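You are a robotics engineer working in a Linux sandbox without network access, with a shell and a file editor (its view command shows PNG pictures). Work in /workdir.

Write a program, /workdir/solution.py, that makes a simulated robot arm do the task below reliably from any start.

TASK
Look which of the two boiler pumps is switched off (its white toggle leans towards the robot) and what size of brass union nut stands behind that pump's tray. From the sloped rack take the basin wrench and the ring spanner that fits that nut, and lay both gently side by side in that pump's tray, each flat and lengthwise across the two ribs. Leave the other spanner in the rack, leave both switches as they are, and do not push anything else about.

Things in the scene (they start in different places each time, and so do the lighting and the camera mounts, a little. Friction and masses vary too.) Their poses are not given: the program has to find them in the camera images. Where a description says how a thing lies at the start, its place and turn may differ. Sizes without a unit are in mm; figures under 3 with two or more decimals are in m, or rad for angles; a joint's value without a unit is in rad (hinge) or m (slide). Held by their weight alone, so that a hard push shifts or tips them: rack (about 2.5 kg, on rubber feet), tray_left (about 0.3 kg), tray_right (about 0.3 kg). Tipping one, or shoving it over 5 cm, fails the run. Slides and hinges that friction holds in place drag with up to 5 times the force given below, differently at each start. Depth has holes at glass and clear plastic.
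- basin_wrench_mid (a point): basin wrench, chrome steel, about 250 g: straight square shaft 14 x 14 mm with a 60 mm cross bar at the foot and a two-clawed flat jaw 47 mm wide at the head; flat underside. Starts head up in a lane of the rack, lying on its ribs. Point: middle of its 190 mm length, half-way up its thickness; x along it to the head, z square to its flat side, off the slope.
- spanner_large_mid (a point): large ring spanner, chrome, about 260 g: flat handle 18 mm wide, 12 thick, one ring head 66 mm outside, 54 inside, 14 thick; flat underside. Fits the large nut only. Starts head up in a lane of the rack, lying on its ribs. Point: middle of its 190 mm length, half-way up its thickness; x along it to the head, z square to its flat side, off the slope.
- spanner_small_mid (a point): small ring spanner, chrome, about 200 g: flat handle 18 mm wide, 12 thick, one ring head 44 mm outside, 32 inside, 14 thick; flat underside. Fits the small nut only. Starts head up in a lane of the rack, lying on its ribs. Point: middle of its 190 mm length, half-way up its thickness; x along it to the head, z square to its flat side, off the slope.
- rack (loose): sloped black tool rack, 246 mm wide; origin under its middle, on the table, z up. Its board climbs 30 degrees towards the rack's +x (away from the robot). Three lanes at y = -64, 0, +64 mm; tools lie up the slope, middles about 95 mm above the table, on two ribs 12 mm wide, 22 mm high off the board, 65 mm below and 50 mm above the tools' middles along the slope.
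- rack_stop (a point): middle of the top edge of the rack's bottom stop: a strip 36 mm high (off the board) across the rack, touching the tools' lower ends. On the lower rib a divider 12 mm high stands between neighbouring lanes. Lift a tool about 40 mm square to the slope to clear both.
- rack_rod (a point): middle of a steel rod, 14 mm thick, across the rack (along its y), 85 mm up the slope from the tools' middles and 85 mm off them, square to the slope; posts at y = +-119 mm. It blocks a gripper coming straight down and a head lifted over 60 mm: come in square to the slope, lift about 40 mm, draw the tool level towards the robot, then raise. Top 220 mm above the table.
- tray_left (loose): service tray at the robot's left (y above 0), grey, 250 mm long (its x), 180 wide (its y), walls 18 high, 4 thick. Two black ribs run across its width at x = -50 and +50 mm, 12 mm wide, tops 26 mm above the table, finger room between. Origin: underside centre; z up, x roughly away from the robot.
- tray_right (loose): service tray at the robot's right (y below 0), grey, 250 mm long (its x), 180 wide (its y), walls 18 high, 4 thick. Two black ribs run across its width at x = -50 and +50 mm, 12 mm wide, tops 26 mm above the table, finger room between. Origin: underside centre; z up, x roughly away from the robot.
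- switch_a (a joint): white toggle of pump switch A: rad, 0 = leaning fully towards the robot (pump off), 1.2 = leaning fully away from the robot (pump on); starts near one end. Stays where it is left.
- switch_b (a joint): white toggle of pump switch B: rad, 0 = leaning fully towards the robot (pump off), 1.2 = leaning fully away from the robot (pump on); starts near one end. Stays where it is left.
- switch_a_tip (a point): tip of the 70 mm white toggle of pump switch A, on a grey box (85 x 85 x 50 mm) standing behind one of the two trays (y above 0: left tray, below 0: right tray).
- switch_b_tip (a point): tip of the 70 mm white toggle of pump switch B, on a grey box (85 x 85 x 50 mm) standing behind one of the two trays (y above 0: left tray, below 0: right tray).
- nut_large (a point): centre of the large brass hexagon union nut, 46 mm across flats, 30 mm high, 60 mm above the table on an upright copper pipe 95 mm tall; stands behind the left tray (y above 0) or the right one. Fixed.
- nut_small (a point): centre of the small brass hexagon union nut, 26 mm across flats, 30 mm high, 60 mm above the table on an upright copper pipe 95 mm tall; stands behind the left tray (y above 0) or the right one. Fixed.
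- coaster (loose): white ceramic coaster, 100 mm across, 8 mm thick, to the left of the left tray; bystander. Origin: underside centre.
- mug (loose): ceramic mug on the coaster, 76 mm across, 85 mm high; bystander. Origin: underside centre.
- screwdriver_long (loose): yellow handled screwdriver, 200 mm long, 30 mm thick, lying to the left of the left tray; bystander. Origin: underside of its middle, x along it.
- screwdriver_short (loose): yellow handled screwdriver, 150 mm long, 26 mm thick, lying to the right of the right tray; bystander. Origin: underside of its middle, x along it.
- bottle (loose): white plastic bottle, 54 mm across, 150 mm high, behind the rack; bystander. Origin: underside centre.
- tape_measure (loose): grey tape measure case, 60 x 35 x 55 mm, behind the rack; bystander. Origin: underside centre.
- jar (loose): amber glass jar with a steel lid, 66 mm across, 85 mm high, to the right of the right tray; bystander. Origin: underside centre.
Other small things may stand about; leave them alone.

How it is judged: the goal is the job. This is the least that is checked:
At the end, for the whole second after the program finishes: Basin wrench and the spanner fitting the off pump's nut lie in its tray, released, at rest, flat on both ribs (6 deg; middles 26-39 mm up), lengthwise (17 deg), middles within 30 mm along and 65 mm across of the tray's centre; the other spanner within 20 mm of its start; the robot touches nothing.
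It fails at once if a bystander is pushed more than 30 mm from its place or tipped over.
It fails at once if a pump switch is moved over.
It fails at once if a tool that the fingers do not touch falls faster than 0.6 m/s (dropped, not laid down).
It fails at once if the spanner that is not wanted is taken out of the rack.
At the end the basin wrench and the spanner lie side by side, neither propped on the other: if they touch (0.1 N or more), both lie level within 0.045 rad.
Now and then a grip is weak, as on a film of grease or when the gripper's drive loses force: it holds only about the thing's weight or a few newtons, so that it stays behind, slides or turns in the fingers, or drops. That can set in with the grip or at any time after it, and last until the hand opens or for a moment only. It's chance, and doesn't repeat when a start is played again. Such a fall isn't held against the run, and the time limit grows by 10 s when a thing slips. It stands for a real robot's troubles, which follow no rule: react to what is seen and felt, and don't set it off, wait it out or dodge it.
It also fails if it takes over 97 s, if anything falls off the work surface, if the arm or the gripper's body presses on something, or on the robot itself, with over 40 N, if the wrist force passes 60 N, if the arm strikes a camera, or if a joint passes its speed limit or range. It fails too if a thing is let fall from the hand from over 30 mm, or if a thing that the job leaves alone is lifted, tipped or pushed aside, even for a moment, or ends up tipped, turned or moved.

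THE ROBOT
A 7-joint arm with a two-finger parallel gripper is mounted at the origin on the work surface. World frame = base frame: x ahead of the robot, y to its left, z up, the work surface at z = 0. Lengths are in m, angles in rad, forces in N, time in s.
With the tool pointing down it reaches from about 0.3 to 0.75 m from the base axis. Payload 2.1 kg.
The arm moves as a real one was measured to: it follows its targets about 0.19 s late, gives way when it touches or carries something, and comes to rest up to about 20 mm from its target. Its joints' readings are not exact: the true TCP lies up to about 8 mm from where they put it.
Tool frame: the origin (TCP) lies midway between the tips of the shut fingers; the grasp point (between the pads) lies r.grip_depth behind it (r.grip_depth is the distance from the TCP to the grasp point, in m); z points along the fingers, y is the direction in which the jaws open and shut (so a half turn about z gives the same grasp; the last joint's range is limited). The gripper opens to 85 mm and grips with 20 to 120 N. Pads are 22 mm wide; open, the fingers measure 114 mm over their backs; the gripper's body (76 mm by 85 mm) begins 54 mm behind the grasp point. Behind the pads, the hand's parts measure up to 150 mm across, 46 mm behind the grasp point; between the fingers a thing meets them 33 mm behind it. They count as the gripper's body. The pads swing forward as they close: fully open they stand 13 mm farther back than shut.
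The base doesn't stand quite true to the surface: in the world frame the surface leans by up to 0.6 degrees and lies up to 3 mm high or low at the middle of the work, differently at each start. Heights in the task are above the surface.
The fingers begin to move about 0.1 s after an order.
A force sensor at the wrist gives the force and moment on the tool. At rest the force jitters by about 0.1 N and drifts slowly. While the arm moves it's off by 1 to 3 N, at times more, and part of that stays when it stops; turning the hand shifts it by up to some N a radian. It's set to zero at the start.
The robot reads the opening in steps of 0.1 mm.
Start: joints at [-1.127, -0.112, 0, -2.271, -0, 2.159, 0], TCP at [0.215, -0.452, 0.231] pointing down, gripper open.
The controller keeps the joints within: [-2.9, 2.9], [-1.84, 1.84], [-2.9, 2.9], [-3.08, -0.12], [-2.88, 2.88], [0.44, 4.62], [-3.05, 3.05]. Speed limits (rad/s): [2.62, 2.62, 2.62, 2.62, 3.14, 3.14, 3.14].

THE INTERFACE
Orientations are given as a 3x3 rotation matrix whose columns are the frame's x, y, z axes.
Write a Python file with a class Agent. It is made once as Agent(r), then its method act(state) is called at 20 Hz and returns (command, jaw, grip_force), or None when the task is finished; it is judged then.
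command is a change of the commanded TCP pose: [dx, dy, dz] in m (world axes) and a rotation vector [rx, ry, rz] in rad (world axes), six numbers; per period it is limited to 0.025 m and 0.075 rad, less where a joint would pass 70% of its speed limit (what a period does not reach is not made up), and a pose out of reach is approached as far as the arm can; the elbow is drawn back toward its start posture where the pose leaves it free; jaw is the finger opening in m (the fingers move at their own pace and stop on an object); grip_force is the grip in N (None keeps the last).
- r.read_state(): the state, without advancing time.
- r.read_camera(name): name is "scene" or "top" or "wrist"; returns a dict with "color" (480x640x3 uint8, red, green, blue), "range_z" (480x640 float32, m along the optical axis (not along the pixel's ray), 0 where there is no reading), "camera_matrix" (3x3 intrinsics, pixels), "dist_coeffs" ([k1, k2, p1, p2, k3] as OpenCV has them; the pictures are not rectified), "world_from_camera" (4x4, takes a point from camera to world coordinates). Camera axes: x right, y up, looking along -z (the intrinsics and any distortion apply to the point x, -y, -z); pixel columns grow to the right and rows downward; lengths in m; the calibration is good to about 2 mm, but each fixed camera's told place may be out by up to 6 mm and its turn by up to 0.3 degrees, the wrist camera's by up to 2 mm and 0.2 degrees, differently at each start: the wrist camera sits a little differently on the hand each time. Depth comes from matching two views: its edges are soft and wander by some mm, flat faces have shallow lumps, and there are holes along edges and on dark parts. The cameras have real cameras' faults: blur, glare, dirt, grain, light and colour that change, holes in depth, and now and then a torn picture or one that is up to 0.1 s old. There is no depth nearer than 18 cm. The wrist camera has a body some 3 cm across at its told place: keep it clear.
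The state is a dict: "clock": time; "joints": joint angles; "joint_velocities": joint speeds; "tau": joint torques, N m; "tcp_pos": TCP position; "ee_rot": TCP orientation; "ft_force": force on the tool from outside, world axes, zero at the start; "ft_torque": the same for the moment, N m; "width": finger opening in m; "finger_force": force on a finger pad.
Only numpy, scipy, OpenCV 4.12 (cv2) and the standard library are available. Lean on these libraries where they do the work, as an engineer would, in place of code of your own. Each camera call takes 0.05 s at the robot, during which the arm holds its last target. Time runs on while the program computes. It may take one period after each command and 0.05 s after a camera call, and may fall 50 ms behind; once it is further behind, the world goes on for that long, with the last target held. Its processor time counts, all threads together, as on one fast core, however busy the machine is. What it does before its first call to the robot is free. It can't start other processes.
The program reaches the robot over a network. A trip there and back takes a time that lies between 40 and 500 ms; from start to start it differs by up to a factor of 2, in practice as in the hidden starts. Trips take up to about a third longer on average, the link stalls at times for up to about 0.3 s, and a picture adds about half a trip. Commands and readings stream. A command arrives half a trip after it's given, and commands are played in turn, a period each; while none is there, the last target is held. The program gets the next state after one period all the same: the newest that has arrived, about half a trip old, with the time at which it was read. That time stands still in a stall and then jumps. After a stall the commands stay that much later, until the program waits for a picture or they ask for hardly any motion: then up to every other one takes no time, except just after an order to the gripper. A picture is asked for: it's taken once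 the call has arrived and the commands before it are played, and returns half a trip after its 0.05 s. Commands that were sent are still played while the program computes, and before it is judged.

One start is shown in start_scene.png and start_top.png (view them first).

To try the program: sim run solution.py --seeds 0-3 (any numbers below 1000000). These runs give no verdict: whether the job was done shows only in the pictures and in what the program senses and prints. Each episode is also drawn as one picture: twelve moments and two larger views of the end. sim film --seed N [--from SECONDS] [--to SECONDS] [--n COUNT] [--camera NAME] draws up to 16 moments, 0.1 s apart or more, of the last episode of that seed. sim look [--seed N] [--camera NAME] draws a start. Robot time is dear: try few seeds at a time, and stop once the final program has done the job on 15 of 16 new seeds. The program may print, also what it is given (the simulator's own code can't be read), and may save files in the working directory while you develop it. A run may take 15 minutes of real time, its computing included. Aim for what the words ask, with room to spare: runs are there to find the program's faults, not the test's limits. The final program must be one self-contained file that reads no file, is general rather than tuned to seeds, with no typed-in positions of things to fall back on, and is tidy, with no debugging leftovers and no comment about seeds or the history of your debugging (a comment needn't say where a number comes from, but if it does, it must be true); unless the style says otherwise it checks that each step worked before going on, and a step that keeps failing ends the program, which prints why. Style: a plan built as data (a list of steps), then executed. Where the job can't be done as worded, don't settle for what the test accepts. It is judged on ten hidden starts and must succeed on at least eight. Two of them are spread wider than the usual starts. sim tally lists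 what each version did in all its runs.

View /workdir/start_scene.png

View /workdir/start_top.png

```bash
cd /workdir; ls -la; sim --help; sim run --help; sim look --help; sim film --help; nproc; python3 -V
```

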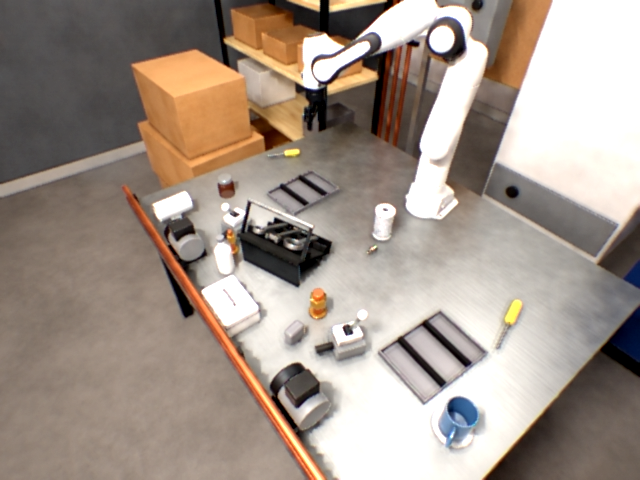

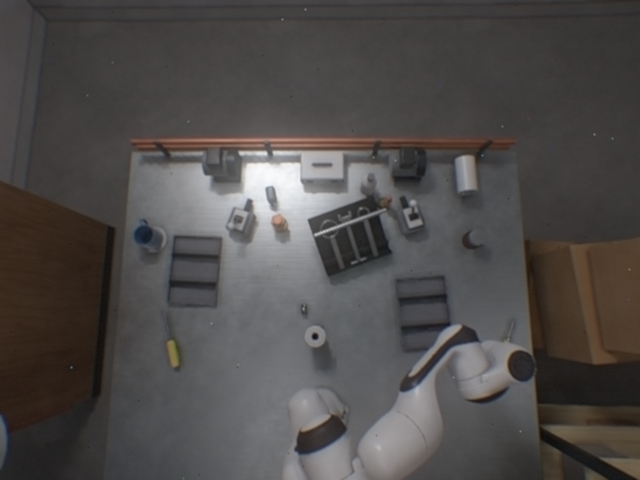

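```text
total 664
drwxr-xr-x  3 agent agent   4096 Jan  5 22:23 .
drwxr-xr-x 23 root  root    4096 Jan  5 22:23 ..
drwxr-xr-x  2 agent agent   4096 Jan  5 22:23 pics
-rw-r--r--  1 agent agent 355531 Jan  1  1970 start_scene.png
-rw-r--r--  1 agent agent 309941 Jan  1  1970 start_top.png
usage: sim [-h] {run,look,film,tally} ...

positional arguments:
  {run,look,film,tally}

options:
  -h, --help            show this help message and exit
usage: sim run [-h] [--seeds SEEDS] [--film] program

positional arguments:
  program

options:
  -h, --help     show this help message and exit
  --seeds SEEDS
  --film
usage: sim look [-h] [--seed SEED] [--camera CAMERA]

options:
  -h, --help       show this help message and exit
  --seed SEED
  --camera CAMERA
usage: sim film [-h] [--seed SEED] [--from START] [--to STOP] [--n N]
                [--camera CAMERA]

options:
  -h, --help       show this help message and exit
  --seed SEED
  --from START
  --to STOP
  --n N
  --camera CAMERA
4
Python 3.13.15
```

```bash
cd /workdir; mkdir -p dev data; cat > dev/dump.py <<'E'
import numpy as np, pickle, time, os
class Agent:
    def __init__(s,r):
        s.r=r
        print([a for a in dir(r) if not a.startswith('_')], r.grip_depth)
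    def act(s,st):
        d={'state':st}
        for n in ['top','scene','wrist','top','scene']:
            d[n+('2' if n in d else '')]=s.r.read_camera(n); print(n,s.r.read_state()['clock'])
        print(st)
        f='data/d_%d.pkl'%(time.time()*1000%1e8); print(f)
        pickle.dump(d,open(f,'wb'))
        return None
E
sim run dev/dump.py --seeds 0-5; ls data pics
```

```text
seed 0: ran (2.76 s)
  peaks (forces smoothed over 0.04 s; joint_speed as a share of its limit): {'wrist_N': 0.04, 'joint_speed': 0.0}
  printed:
    ['IKError', 'grip_depth', 'read_camera', 'read_state'] 0.0187
    top 0.2083
    scene 0.5083
    wrist 0.8
    top 1.0917
    scene 1.3833
    {'clock': 0.0, 'joints': array([-1.12701327e+00, -1.03279879e-01,  2.53971448e-05, -2.27252108e+00,
           -7.76348937e-08,  2.15868864e+00,  2.51504947e-05]), 'joint_velocities': array([-0.00295443, -0.00126468, -0.002364  ,  0.00039718,  0.0014034 ,
            0.00475471, -0.00027678]), 'tau': array([ -0.06866476, -28.24497004,  -0.16432765,  23.88580111,
             0.66104043,   2.7145798 ,   0.03317734]), 'tcp_pos': array([ 0.21394397, -0.44999099,  0.22634157]), 'ee_rot': array([[ 4.29335341e-01, -9.03133774e-01, -4.53341839e-03],
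           [-9.03083502e-01, -4.29359275e-01,  9.52893244e-03],
           [-1.05523659e-02,  2.94789351e-06, -9.99944322e-01]]), 'ft_force': array([0., 0., 0.]), 'ft_torque': array([-0.00400384, -0.00258983, -0.00602241]), 'finger_force': 0.0, 'width': 0.085375}
    data/d_87902954.pkl
seed 1: ran (3.03 s)
  peaks (forces smoothed over 0.04 s; joint_speed as a share of its limit): {'wrist_N': 0.04, 'joint_speed': 0.0}
  printed:
    ['IKError', 'grip_depth', 'read_camera', 'read_state'] 0.0187
    top 0.2667
    scene 0.6
    wrist 0.9417
    top 1.2833
    scene 1.6417
    {'clock': 0.0, 'joints': array([-1.12699716e+00, -1.03270929e-01,  3.07609888e-06, -2.27253918e+00,
            4.40301142e-06,  2.15873022e+00, -6.63221553e-06]), 'joint_velocities': array([-0.00254198, -0.00032847,  0.00288711,  0.00275211,  0.00162865,
            0.00251166,  0.00033805]), 'tau': array([  0.20277673, -28.28553222,   0.13466201,  23.87962205,
             0.67287547,   2.71391919,   0.03284613]), 'tcp_pos': array([ 0.21394347, -0.44999452,  0.22633253]), 'ee_rot': array([[ 4.29356387e-01, -9.03123828e-01, -4.52167741e-03],
           [-9.03073667e-01, -4.29380195e-01,  9.51842912e-03],
           [-1.05378389e-02, -3.39053886e-06, -9.99944475e-01]]), 'ft_force': array([0., 0., 0.]), 'ft_torque': array([ 0.00594298, -0.01359726,  0.00402289]), 'finger_force': 0.0, 'width': 0.085375}
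    data/d_87903127.pkl
seed 2: ran (2.84 s)
  peaks (forces smoothed over 0.04 s; joint_speed as a share of its limit): {'wrist_N': 0.09, 'joint_speed': 0.0}
  printed:
    ['IKError', 'grip_depth', 'read_camera', 'read_state'] 0.0187
    top 0.2167
    scene 0.5333
    wrist 0.8417
    top 1.15
    scene 1.4583
    {'clock': 0.0, 'joints': array([-1.12697554e+00, -1.03263316e-01,  1.34176838e-05, -2.27252230e+00,
           -1.31162603e-05,  2.15874412e+00,  3.91446161e-06]), 'joint_velocities': array([ 0.0016651 ,  0.00088588,  0.00208918, -0.00217021,  0.00168307,
            0.00033315,  0.00044335]), 'tau': array([-1.32307748e-01, -2.82335099e+01, -2.44082206e-01,  2.38891585e+01,
            6.63322947e-01,  2.71624336e+00,  2.18055163e-02]), 'tcp_pos': array([ 0.21395925, -0.44999847,  0.22633749]), 'ee_rot': array([[ 4.29384546e-01, -9.03110417e-01, -4.52616167e-03],
           [-9.03060548e-01, -4.29408400e-01,  9.49064687e-03],
           [-1.05146739e-02,  1.22609422e-05, -9.99944719e-01]]), 'ft_force': array([0., 0., 0.]), 'ft_torque': array([ 0.00149672,  0.00780848, -0.00425279]), 'finger_force': 0.0, 'width': 0.085375}
    data/d_87902575.pkl
seed 3: ran (2.43 s)
  peaks (forces smoothed over 0.04 s; joint_speed as a share of its limit): {'wrist_N': 0.06, 'joint_speed': 0.0}
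  printed:
    ['IKError', 'grip_depth', 'read_camera', 'read_state'] 0.0187
    top 0.1667
    scene 0.3917
    wrist 0.6167
    top 0.8417
    scene 1.0667
    {'clock': 0.0, 'joints': array([-1.12699120e+00, -1.03290033e-01, -2.74328372e-06, -2.27253314e+00,
            2.61753606e-05,  2.15871833e+00,  8.95707320e-06]), 'joint_velocities': array([ 0.00028997,  0.00165092, -0.00050345, -0.00159472,  0.00020057,
           -0.00136955,  0.00015694]), 'tau': array([ -0.26827822, -28.40952353,  -0.39663464,  23.81271078,
             0.65786899,   2.70740523,   0.03580438]), 'tcp_pos': array([ 0.21394778, -0.44999389,  0.22634374]), 'ee_rot': array([[ 4.29331623e-01, -9.03135713e-01, -4.49908438e-03],
           [-9.03085594e-01, -4.29355195e-01,  9.51449425e-03],
           [-1.05245848e-02, -2.18149682e-05, -9.99944615e-01]]), 'ft_force': array([0., 0., 0.]), 'ft_torque': array([-0.00395531, -0.00549859, -0.00840831]), 'finger_force': 0.0, 'width': 0.085375}
    data/d_87902626.pkl
seed 4: ran (2.47 s)
  peaks (forces smoothed over 0.04 s; joint_speed as a share of its limit): {'wrist_N': 0.05, 'joint_speed': 0.0}
  printed:
    ['IKError', 'grip_depth', 'read_camera', 'read_state'] 0.0187
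    top 0.175
    scene 0.4083
    wrist 0.6417
    top 0.875
    scene 1.1083
    {'clock': 0.0, 'joints': array([-1.12699336e+00, -1.03277712e-01,  8.78865170e-06, -2.27251636e+00,
            8.02589952e-06,  2.15871858e+00, -2.57515377e-05]), 'joint_velocities': array([-0.00074034, -0.00124728, -0.0019287 ,  0.00120503,  0.00078441,
           -0.00055243, -0.00027487]), 'tau': array([ 1.61802947e-01, -2.83580301e+01,  7.40363331e-02,  2.38495478e+01,
            6.59769744e-01,  2.72010348e+00,  1.91922556e-02]), 'tcp_pos': array([ 0.2139514 , -0.44999878,  0.22634516]), 'ee_rot': array([[ 4.29380480e-01, -9.03112422e-01, -4.51186512e-03],
           [-9.03062421e-01, -4.29404184e-01,  9.50320749e-03],
           [-1.05198785e-02, -5.99595563e-06, -9.99944665e-01]]), 'ft_force': array([0., 0., 0.]), 'ft_torque': array([ 0.01561773, -0.01121731,  0.01677166]), 'finger_force': 0.0, 'width': 0.085375}
    data/d_87909163.pkl
seed 5: ran (2.68 s)
  peaks (forces smoothed over 0.04 s; joint_speed as a share of its limit): {'wrist_N': 0.07, 'joint_speed': 0.0}
  printed:
    ['IKError', 'grip_depth', 'read_camera', 'read_state'] 0.0187
    top 0.2
    scene 0.475
    wrist 0.75
    top 1.025
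    scene 1.3
    {'clock': 0.0, 'joints': array([-1.12698978e+00, -1.03272594e-01,  4.63361917e-06, -2.27254534e+00,
            1.07975478e-05,  2.15870179e+00, -3.05897128e-05]), 'joint_velocities': array([-0.00153377, -0.0023698 ,  0.0006617 ,  0.00039763,  0.00127546,
           -0.00324011, -0.0038421 ]), 'tau': array([ -0.09765563, -28.18548445,  -0.20442759,  23.89590129,
             0.65773853,   2.71852325,   0.03738785]), 'tcp_pos': array([ 0.21394405, -0.44998266,  0.22632818]), 'ee_rot': array([[ 4.29382737e-01, -9.03111252e-01, -4.53123425e-03],
           [-9.03060753e-01, -4.29406645e-01,  9.55032892e-03],
           [-1.05707516e-02, -8.76655988e-06, -9.99944128e-01]]), 'ft_force': array([0., 0., 0.]), 'ft_torque': array([-0.00131988,  0.0035329 ,  0.00566327]), 'finger_force': 0.0, 'width': 0.085375}
    data/d_87909553.pkl
6 run
data:
d_87902575.pkl
d_87902626.pkl
d_87902954.pkl
d_87903127.pkl
d_87909163.pkl
d_87909553.pkl

pics:
```

```bash
cd /workdir; i=0; for f in 87902954 87903127 87902575 87902626 87909163 87909553; do mv data/d_$f.pkl data/s$i.pkl; i=$((i+1)); done
cat > dev/u.py <<'E'
import numpy as np, cv2, pickle
np.set_printoptions(precision=4,suppress=True,linewidth=150)
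def cloud(c):
    K=np.array(c['camera_matrix']);h,w=c['range_z'].shape
    uv=np.stack(np.meshgrid(np.arange(w),np.arange(h)),-1).reshape(-1,1,2).astype(np.float32)
    n=cv2.undistortPoints(uv,K,np.array(c['dist_coeffs'])).reshape(h,w,2)
    z=c['range_z'];P=np.stack([n[...,0]*z,-n[...,1]*z,-z],-1);T=np.array(c['world_from_camera'])
    return P@T[:3,:3].T+T[:3,3], z>0
def ortho(c,res=.002,x0=0,x1=1.0,y0=-.75,y1=.75,zmax=.26):
    P,v=cloud(c);v=v&(P[...,2]<zmax);P=P[v];C=c['color'][v]
    o=np.argsort(P[:,2]);P=P[o];C=C[o]
    H=int((x1-x0)/res);W=int((y1-y0)/res)
    i=((x1-P[:,0])/res).astype(int);j=((y1-P[:,1])/res).astype(int);k=(i>=0)&(i<H)&(j>=0)&(j<W)
    im=np.zeros((H,W,3),np.uint8);hm=np.full((H,W),-1.)
    im[i[k],j[k]]=C[k][:,::-1];hm[i[k],j[k]]=P[k,2]
    hc=cv2.applyColorMap(np.clip((hm+.01)/zmax*255,0,255).astype(np.uint8),cv2.COLORMAP_TURBO);hc[hm<-.5]=0
    return im,hc
def hcol(c,zmax=.25):
    P,v=cloud(c);hc=cv2.applyColorMap(np.clip((P[...,2]+.01)/zmax*255,0,255).astype(np.uint8),cv2.COLORMAP_TURBO);hc[~v]=0;return hc
E
cat > dev/v1.py <<'E'
from u import *
d=pickle.load(open('data/s0.pkl','rb'))
for n in ['top','scene','wrist']:
    print(n);[print(d[n][k]) for k in ['camera_matrix','dist_coeffs','world_from_camera']]; print(d[n].keys())
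T=np.eye(4);T[:3,:3]=d['state']['ee_rot'];T[:3,3]=d['state']['tcp_pos'];print(np.linalg.inv(T)@d['wrist']['world_from_camera'])
cv2.imwrite('pics/a.png',np.vstack([np.hstack([d[n]['color'][...,::-1],hcol(d[n])]) for n in ['top','scene','wrist']]))
rows=[]
for s in range(6):
    d=pickle.load(open(f'data/s{s}.pkl','rb'));c=d['top']
    rows.append(cv2.resize(np.hstack([c['color'][130:390,110:540,::-1],hcol(c)[130:390,110:540]]),None,fx=2,fy=2))
cv2.imwrite('pics/b.png',np.vstack(rows[:3]));cv2.imwrite('pics/c.png',np.vstack(rows[3:]))
E
python3 dev/v1.py
```

View /workdir/pics/a.png

View /workdir/pics/b.png

View /workdir/pics/c.png

```text
top
[[423.28   0.   319.5 ]
 [  0.   423.28 239.5 ]
 [  0.     0.     1.  ]]
[-0.05  0.06  0.    0.    0.  ]
[[-0.0073  0.985  -0.1725  0.32  ]
 [-1.     -0.008  -0.0032 -0.022 ]
 [-0.0045  0.1725  0.985   1.5331]
 [ 0.      0.      0.      1.    ]]
dict_keys(['color', 'range_z', 'camera_matrix', 'dist_coeffs', 'world_from_camera'])
scene
[[392.58   0.   317.79]
 [  0.   392.03 239.69]
 [  0.     0.     1.  ]]
[-0.0553  0.0612 -0.0003  0.0012 -0.0208]
[[-0.8159 -0.3971  0.4202  1.0808]
 [ 0.5781 -0.5749  0.5791  0.7347]
 [ 0.0116  0.7154  0.6986  1.0221]
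 [ 0.      0.      0.      1.    ]]
dict_keys(['color', 'range_z', 'camera_matrix', 'dist_coeffs', 'world_from_camera'])
wrist
[[433.71   0.   323.03]
 [  0.   433.22 239.6 ]
 [  0.     0.     1.  ]]
[-0.0546  0.0603  0.0001  0.0009 -0.0196]
[[ 0.9029 -0.4092 -0.1313  0.1998]
 [ 0.4298  0.8604  0.2738 -0.3695]
 [ 0.0009 -0.3036  0.9528  0.3684]
 [ 0.      0.      0.      1.    ]]
dict_keys(['color', 'range_z', 'camera_matrix', 'dist_coeffs', 'world_from_camera'])
[[-0.0004 -0.9495 -0.3136 -0.0802]
 [-1.      0.0001  0.001  -0.0218]
 [-0.0009  0.3136 -0.9495 -0.1412]
 [ 0.      0.      0.      1.    ]]
```

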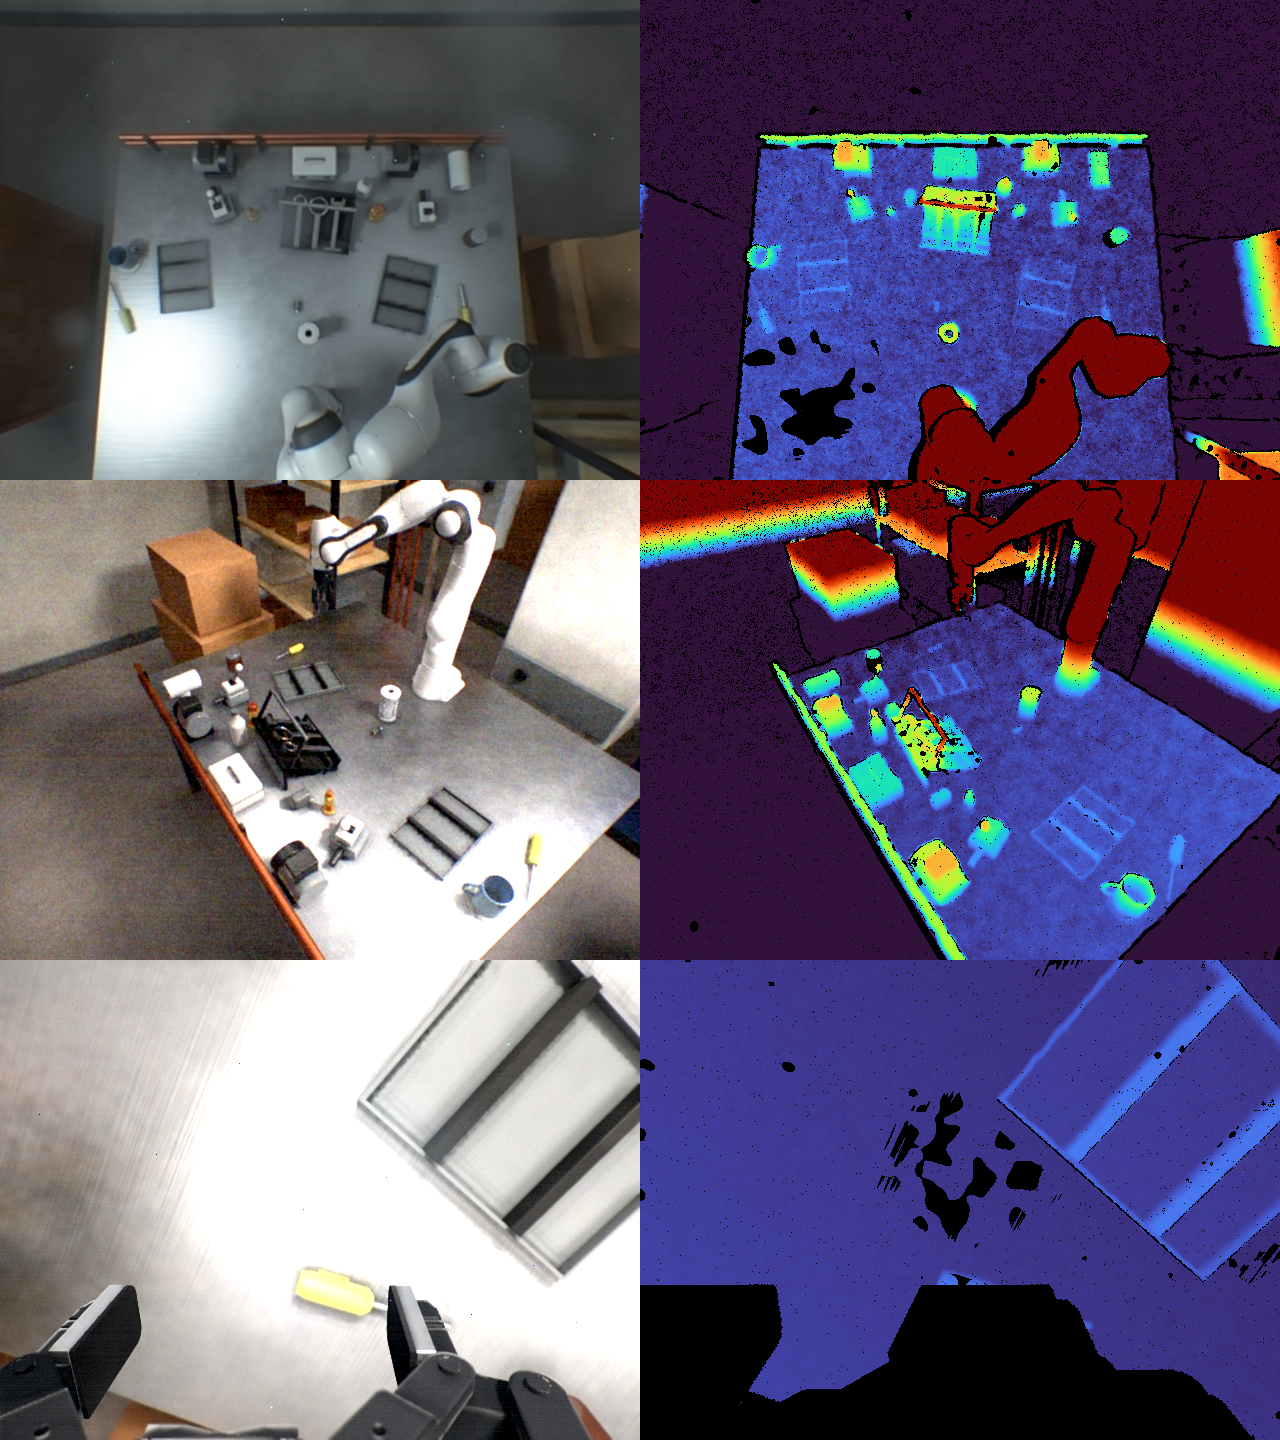

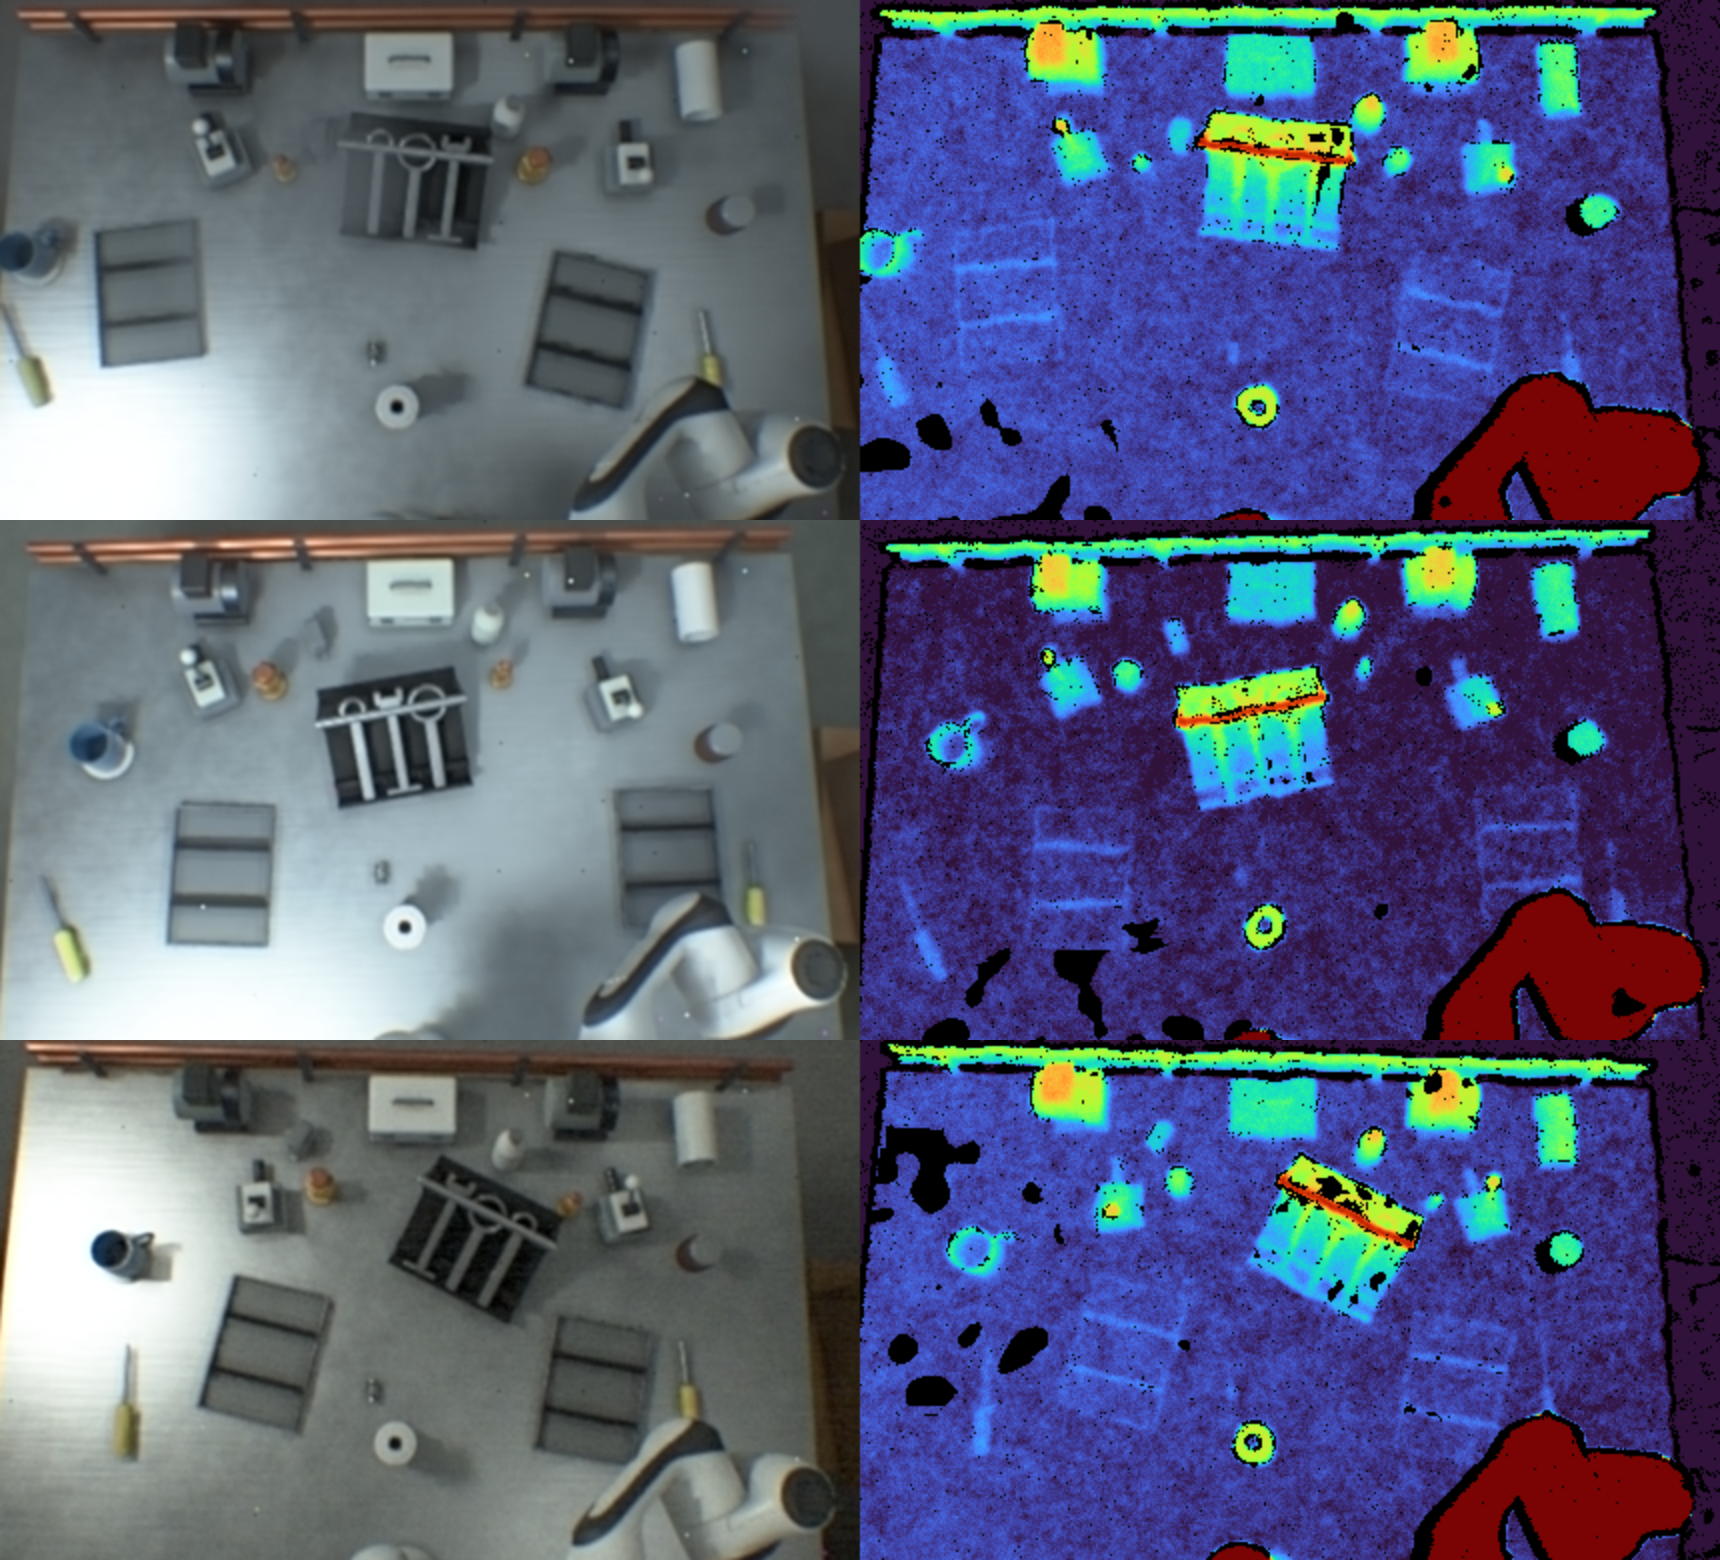

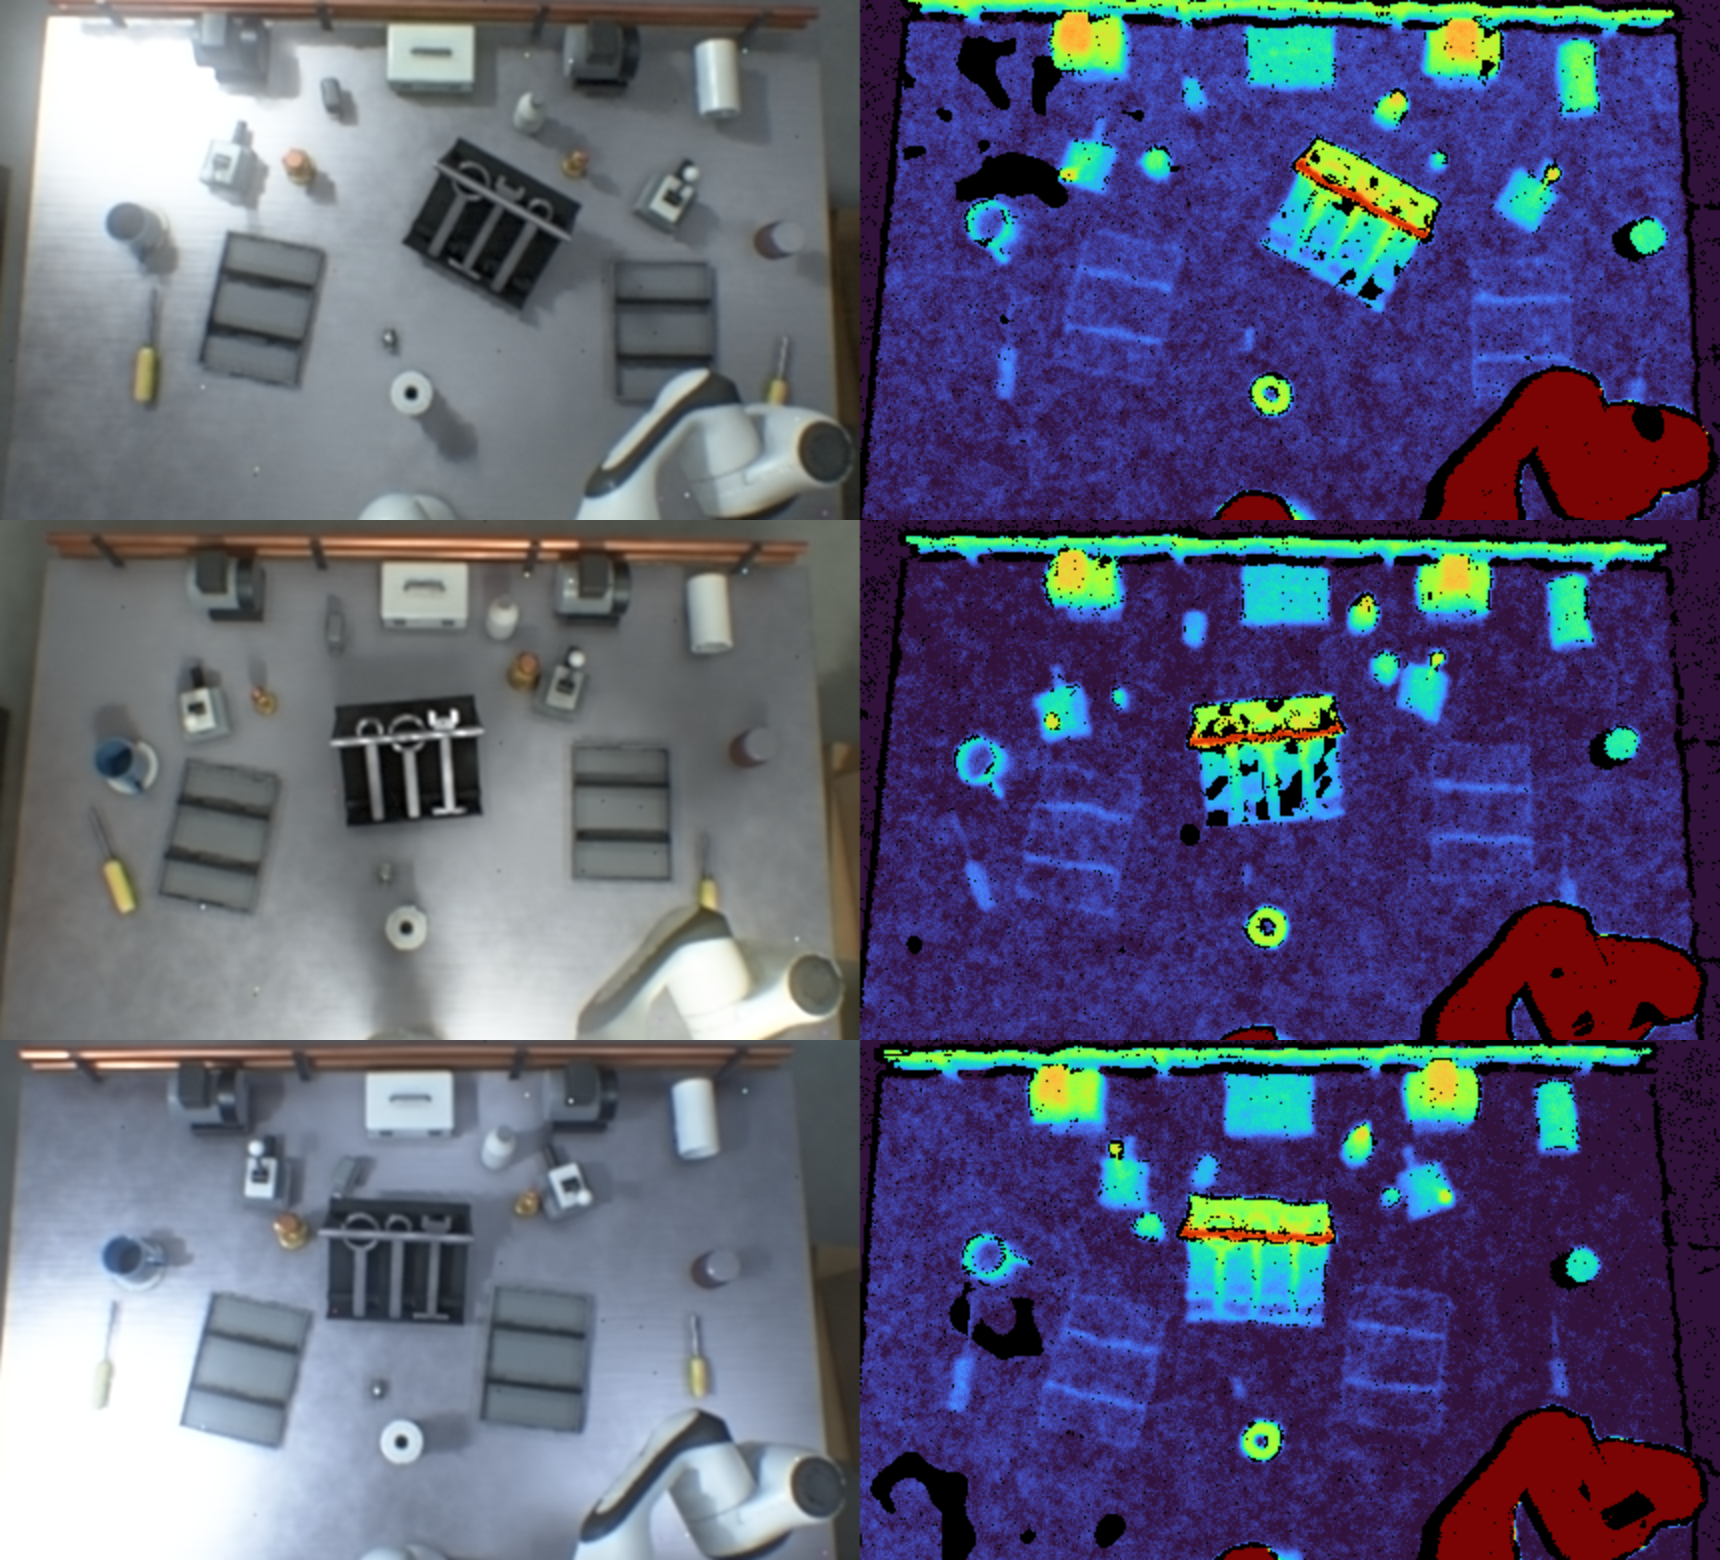

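```bash
cd /workdir; cat > dev/v2.py <<'E'
from u import *
from scipy import ndimage as ni
rows=[]
for s in range(6):
    d=pickle.load(open(f'data/s{s}.pkl','rb'));c=d['top'];P,v=cloud(c)
    m=v&(abs(P[...,2])<.025)&(P[...,0]>.1)&(P[...,0]<.8)&(abs(P[...,1])<.6);Q=P[m]
    for t in (.02,.01,.008):
        A=np.c_[Q[:,:2],np.ones(len(Q))];k=np.linalg.lstsq(A,Q[:,2],rcond=None)[0];r=Q[:,2]-A@k;Q=Q[abs(r)<t]
    print(s,k,r.std())
    h=P[...,2]-P[...,:2]@k[:2]-k[2]
    L,n=ni.label(v&(h>.035)&(h<.26)&(P[...,0]>.15)&(P[...,0]<.95)&(abs(P[...,1])<.7))
    for i in range(1,n+1):
        m=L==i
        if m.sum()>25:
            col=np.median(c['color'][m],0)
            print('  ',m.sum(),P[m].mean(0)[:2].round(3),np.percentile(h[m],[25,50,75,98]).round(3),col)
E
python3 dev/v2.py
```

```text
0 [0.0001 0.0067 0.0071] 0.0044683577707893074
   2644 [0.912 0.301] [0.07  0.098 0.111 0.156] [82.  61.5 55. ]
   2143 [ 0.905 -0.37 ] [0.072 0.099 0.113 0.158] [68. 52. 47.]
   1284 [ 0.86  -0.001] [0.063 0.067 0.071 0.078] [141. 151. 150.]
   656 [ 0.827 -0.52 ] [0.072 0.085 0.091 0.099] [132.  144.5 146. ]
   3947 [ 0.651 -0.016] [0.056 0.08  0.116 0.206] [60. 68. 72.]
   516 [0.697 0.341] [0.049 0.065 0.077 0.133] [ 94. 104. 107.]
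   136 [0.736 0.163] [0.045 0.05  0.054 0.062] [81. 91. 95.]
   552 [ 0.669 -0.389] [0.05  0.068 0.08  0.133] [ 86.  97. 101.]
   142 [ 0.678 -0.226] [0.058 0.073 0.087 0.096] [96.5 75.  58. ]
   57 [0.68  0.228] [0.05  0.066 0.074 0.086] [93. 87. 78.]
   226 [ 0.586 -0.575] [0.076 0.081 0.085 0.092] [ 91. 100. 103.]
   261 [0.522 0.658] [0.049 0.06  0.07  0.083] [65. 79. 90.]
   285 [0.262 0.021] [0.099 0.115 0.121 0.127] [151. 164. 165.]
1 [-0.0107  0.0042  0.0006] 0.004548620102289093
   4734 [0.903 0.021] [0.074 0.1   0.114 0.156] [109.  86.  79.]
   1231 [0.853 0.01 ] [0.064 0.068 0.072 0.08 ] [197. 219. 211.]
   686 [ 0.825 -0.512] [0.077 0.088 0.094 0.102] [189. 207. 210.]
   215 [ 0.786 -0.128] [0.079 0.101 0.119 0.149] [166. 186. 183.]
   110 [0.777 0.188] [0.044 0.05  0.054 0.06 ] [114. 129. 136.]
   519 [0.683 0.38 ] [0.049 0.061 0.074 0.091] [117. 133. 141.]
   61 [ 0.703 -0.155] [0.052 0.065 0.078 0.092] [129. 116.  96.]
   171 [0.695 0.272] [0.067 0.081 0.092 0.099] [127. 104.  85.]
   3642 [0.582 0.043] [0.056 0.081 0.115 0.208] [53. 61. 65.]
   471 [ 0.64  -0.354] [0.048 0.064 0.077 0.136] [121. 138. 143.]
   200 [0.595 0.599] [0.05  0.062 0.071 0.081] [ 64.   93.5 115. ]
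   232 [ 0.564 -0.547] [0.077 0.082 0.086 0.092] [120. 134. 138.]
   133 [0.563 0.563] [0.047 0.059 0.068 0.079] [ 92. 114. 133.]
   32 [0.465 0.123] [0.039 0.041 0.044 0.05 ] [43. 54. 65.]
   249 [0.25  0.032] [0.108 0.118 0.122 0.129] [229. 242. 245.]
2 [0.0048 0.0066 0.0034] 0.004554969009898747
   280 [0.943 0.61 ] [0.065 0.092 0.105 0.117] [88.  62.5 49.5]
   3940 [ 0.905 -0.02 ] [0.075 0.1   0.114 0.156] [60. 48. 42.]
   1223 [ 0.863 -0.   ] [0.062 0.067 0.072 0.081] [162. 169. 159.]
   652 [ 0.83 -0.52] [0.072 0.087 0.092 0.101] [147. 155. 147.]
   110 [0.812 0.21 ] [0.045 0.049 0.053 0.058] [90.5 97.  94. ]
   204 [ 0.78  -0.175] [0.069 0.095 0.113 0.147] [105.  107.5 101. ]
   3353 [ 0.614 -0.112] [0.053 0.074 0.114 0.207] [29. 32. 30.]
   155 [0.716 0.167] [0.059 0.077 0.088 0.097] [108.  81.  59.]
   519 [ 0.676 -0.388] [0.05  0.065 0.078 0.135] [ 94. 101.  98.]
   473 [0.672 0.274] [0.049 0.063 0.075 0.139] [107. 115. 112.]
   51 [ 0.692 -0.296] [0.051 0.063 0.074 0.092] [91. 77. 59.]
   332 [0.587 0.526] [0.046 0.057 0.068 0.078] [ 79.5  95.  103. ]
   199 [ 0.606 -0.528] [0.076 0.08  0.084 0.09 ] [86. 90. 86.]
   256 [0.259 0.022] [0.107 0.117 0.121 0.128] [154. 161. 152.]
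3 [ 0.0084 -0.0012 -0.0025] 0.004504756559845018
   4770 [0.905 0.015] [0.073 0.1   0.114 0.157] [100.  81.  72.]
   1253 [ 0.857 -0.005] [0.064 0.069 0.073 0.082] [193. 210. 202.]
   652 [ 0.826 -0.526] [0.068 0.085 0.093 0.102] [175.  189.5 191. ]
   108 [0.791 0.174] [0.043 0.048 0.053 0.06 ] [133.  143.  150.5]
   214 [ 0.752 -0.184] [0.069 0.095 0.11  0.145] [113.  121.5 124. ]
   496 [0.647 0.358] [0.051 0.068 0.08  0.137] [184.  197.5 203. ]
   3434 [ 0.553 -0.117] [0.056 0.082 0.118 0.208] [34. 38. 41.]
   169 [0.65  0.232] [0.06  0.073 0.089 0.098] [180. 166. 149.]
   51 [ 0.668 -0.273] [0.05  0.062 0.076 0.09 ] [106.  89.  67.]
   553 [ 0.602 -0.434] [0.05  0.065 0.075 0.134] [106. 116. 118.]
   301 [0.53  0.525] [0.049 0.059 0.069 0.082] [124. 135. 147.]
   234 [ 0.537 -0.642] [0.078 0.082 0.085 0.091] [120. 128. 135.]
   37 [0.508 0.018] [0.042 0.045 0.047 0.053] [33. 38. 42.]
   36 [ 0.411 -0.16 ] [0.041 0.046 0.05  0.055] [33. 38. 41.]
   260 [0.249 0.015] [0.1   0.115 0.121 0.13 ] [177.  190.  190.5]
4 [-0.0076 -0.0014  0.0003] 0.00454790889344729
   4683 [ 0.904 -0.007] [0.072 0.098 0.113 0.157] [103.  78.  64.]
   1213 [ 0.853 -0.003] [0.062 0.067 0.07  0.079] [183. 190. 180.]
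   642 [ 0.822 -0.525] [0.07  0.084 0.091 0.098] [177. 184. 174.]
   204 [ 0.801 -0.145] [0.07  0.098 0.116 0.148] [148.5 152.  146. ]
   140 [0.792 0.165] [0.043 0.049 0.054 0.061] [94.  98.  98.5]
   169 [ 0.711 -0.187] [0.062 0.078 0.09  0.1  ] [107.  87.  62.]
   543 [ 0.677 -0.258] [0.05  0.066 0.077 0.128] [ 95. 101.  99.]
   530 [0.625 0.398] [0.05  0.065 0.077 0.14 ] [122. 130. 128.]
   50 [0.653 0.295] [0.053 0.064 0.076 0.088] [120.5 100.   73.5]
   2910 [0.54  0.022] [0.058 0.081 0.119 0.211] [44. 46. 48.]
   205 [ 0.574 -0.607] [0.077 0.081 0.085 0.092] [102. 106. 108.]
   333 [0.53  0.542] [0.048 0.061 0.071 0.082] [73. 89. 99.]
   272 [0.25  0.018] [0.101 0.116 0.122 0.129] [162. 170. 164.]
5 [-0.0011  0.0093 -0.0041] 0.004571919177178502
   4856 [0.905 0.007] [0.073 0.1   0.113 0.157] [92. 78. 77.]
   1302 [0.856 0.   ] [0.062 0.068 0.073 0.082] [196. 217. 228.]
   614 [ 0.824 -0.525] [0.076 0.086 0.092 0.099] [184. 205. 223.]
   239 [ 0.768 -0.158] [0.068 0.094 0.111 0.15 ] [160. 175. 192.]
   553 [0.717 0.263] [0.051 0.066 0.077 0.13 ] [117. 131. 149.]
   135 [0.734 0.119] [0.045 0.051 0.056 0.062] [110. 124. 141.]
   507 [ 0.692 -0.282] [0.05  0.066 0.076 0.133] [118. 132. 146.]
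   61 [ 0.679 -0.217] [0.054 0.069 0.08  0.091] [124. 112. 100.]
   3716 [0.565 0.025] [0.056 0.08  0.115 0.208] [48. 56. 67.]
   148 [0.628 0.215] [0.062 0.077 0.089 0.097] [133.  109.5  93. ]
   290 [0.576 0.501] [0.049 0.063 0.072 0.085] [ 98. 119. 150.]
   216 [ 0.548 -0.553] [0.076 0.08  0.085 0.091] [108. 118. 136.]
   288 [0.255 0.022] [0.093 0.112 0.119 0.127] [204. 224. 237.]
```

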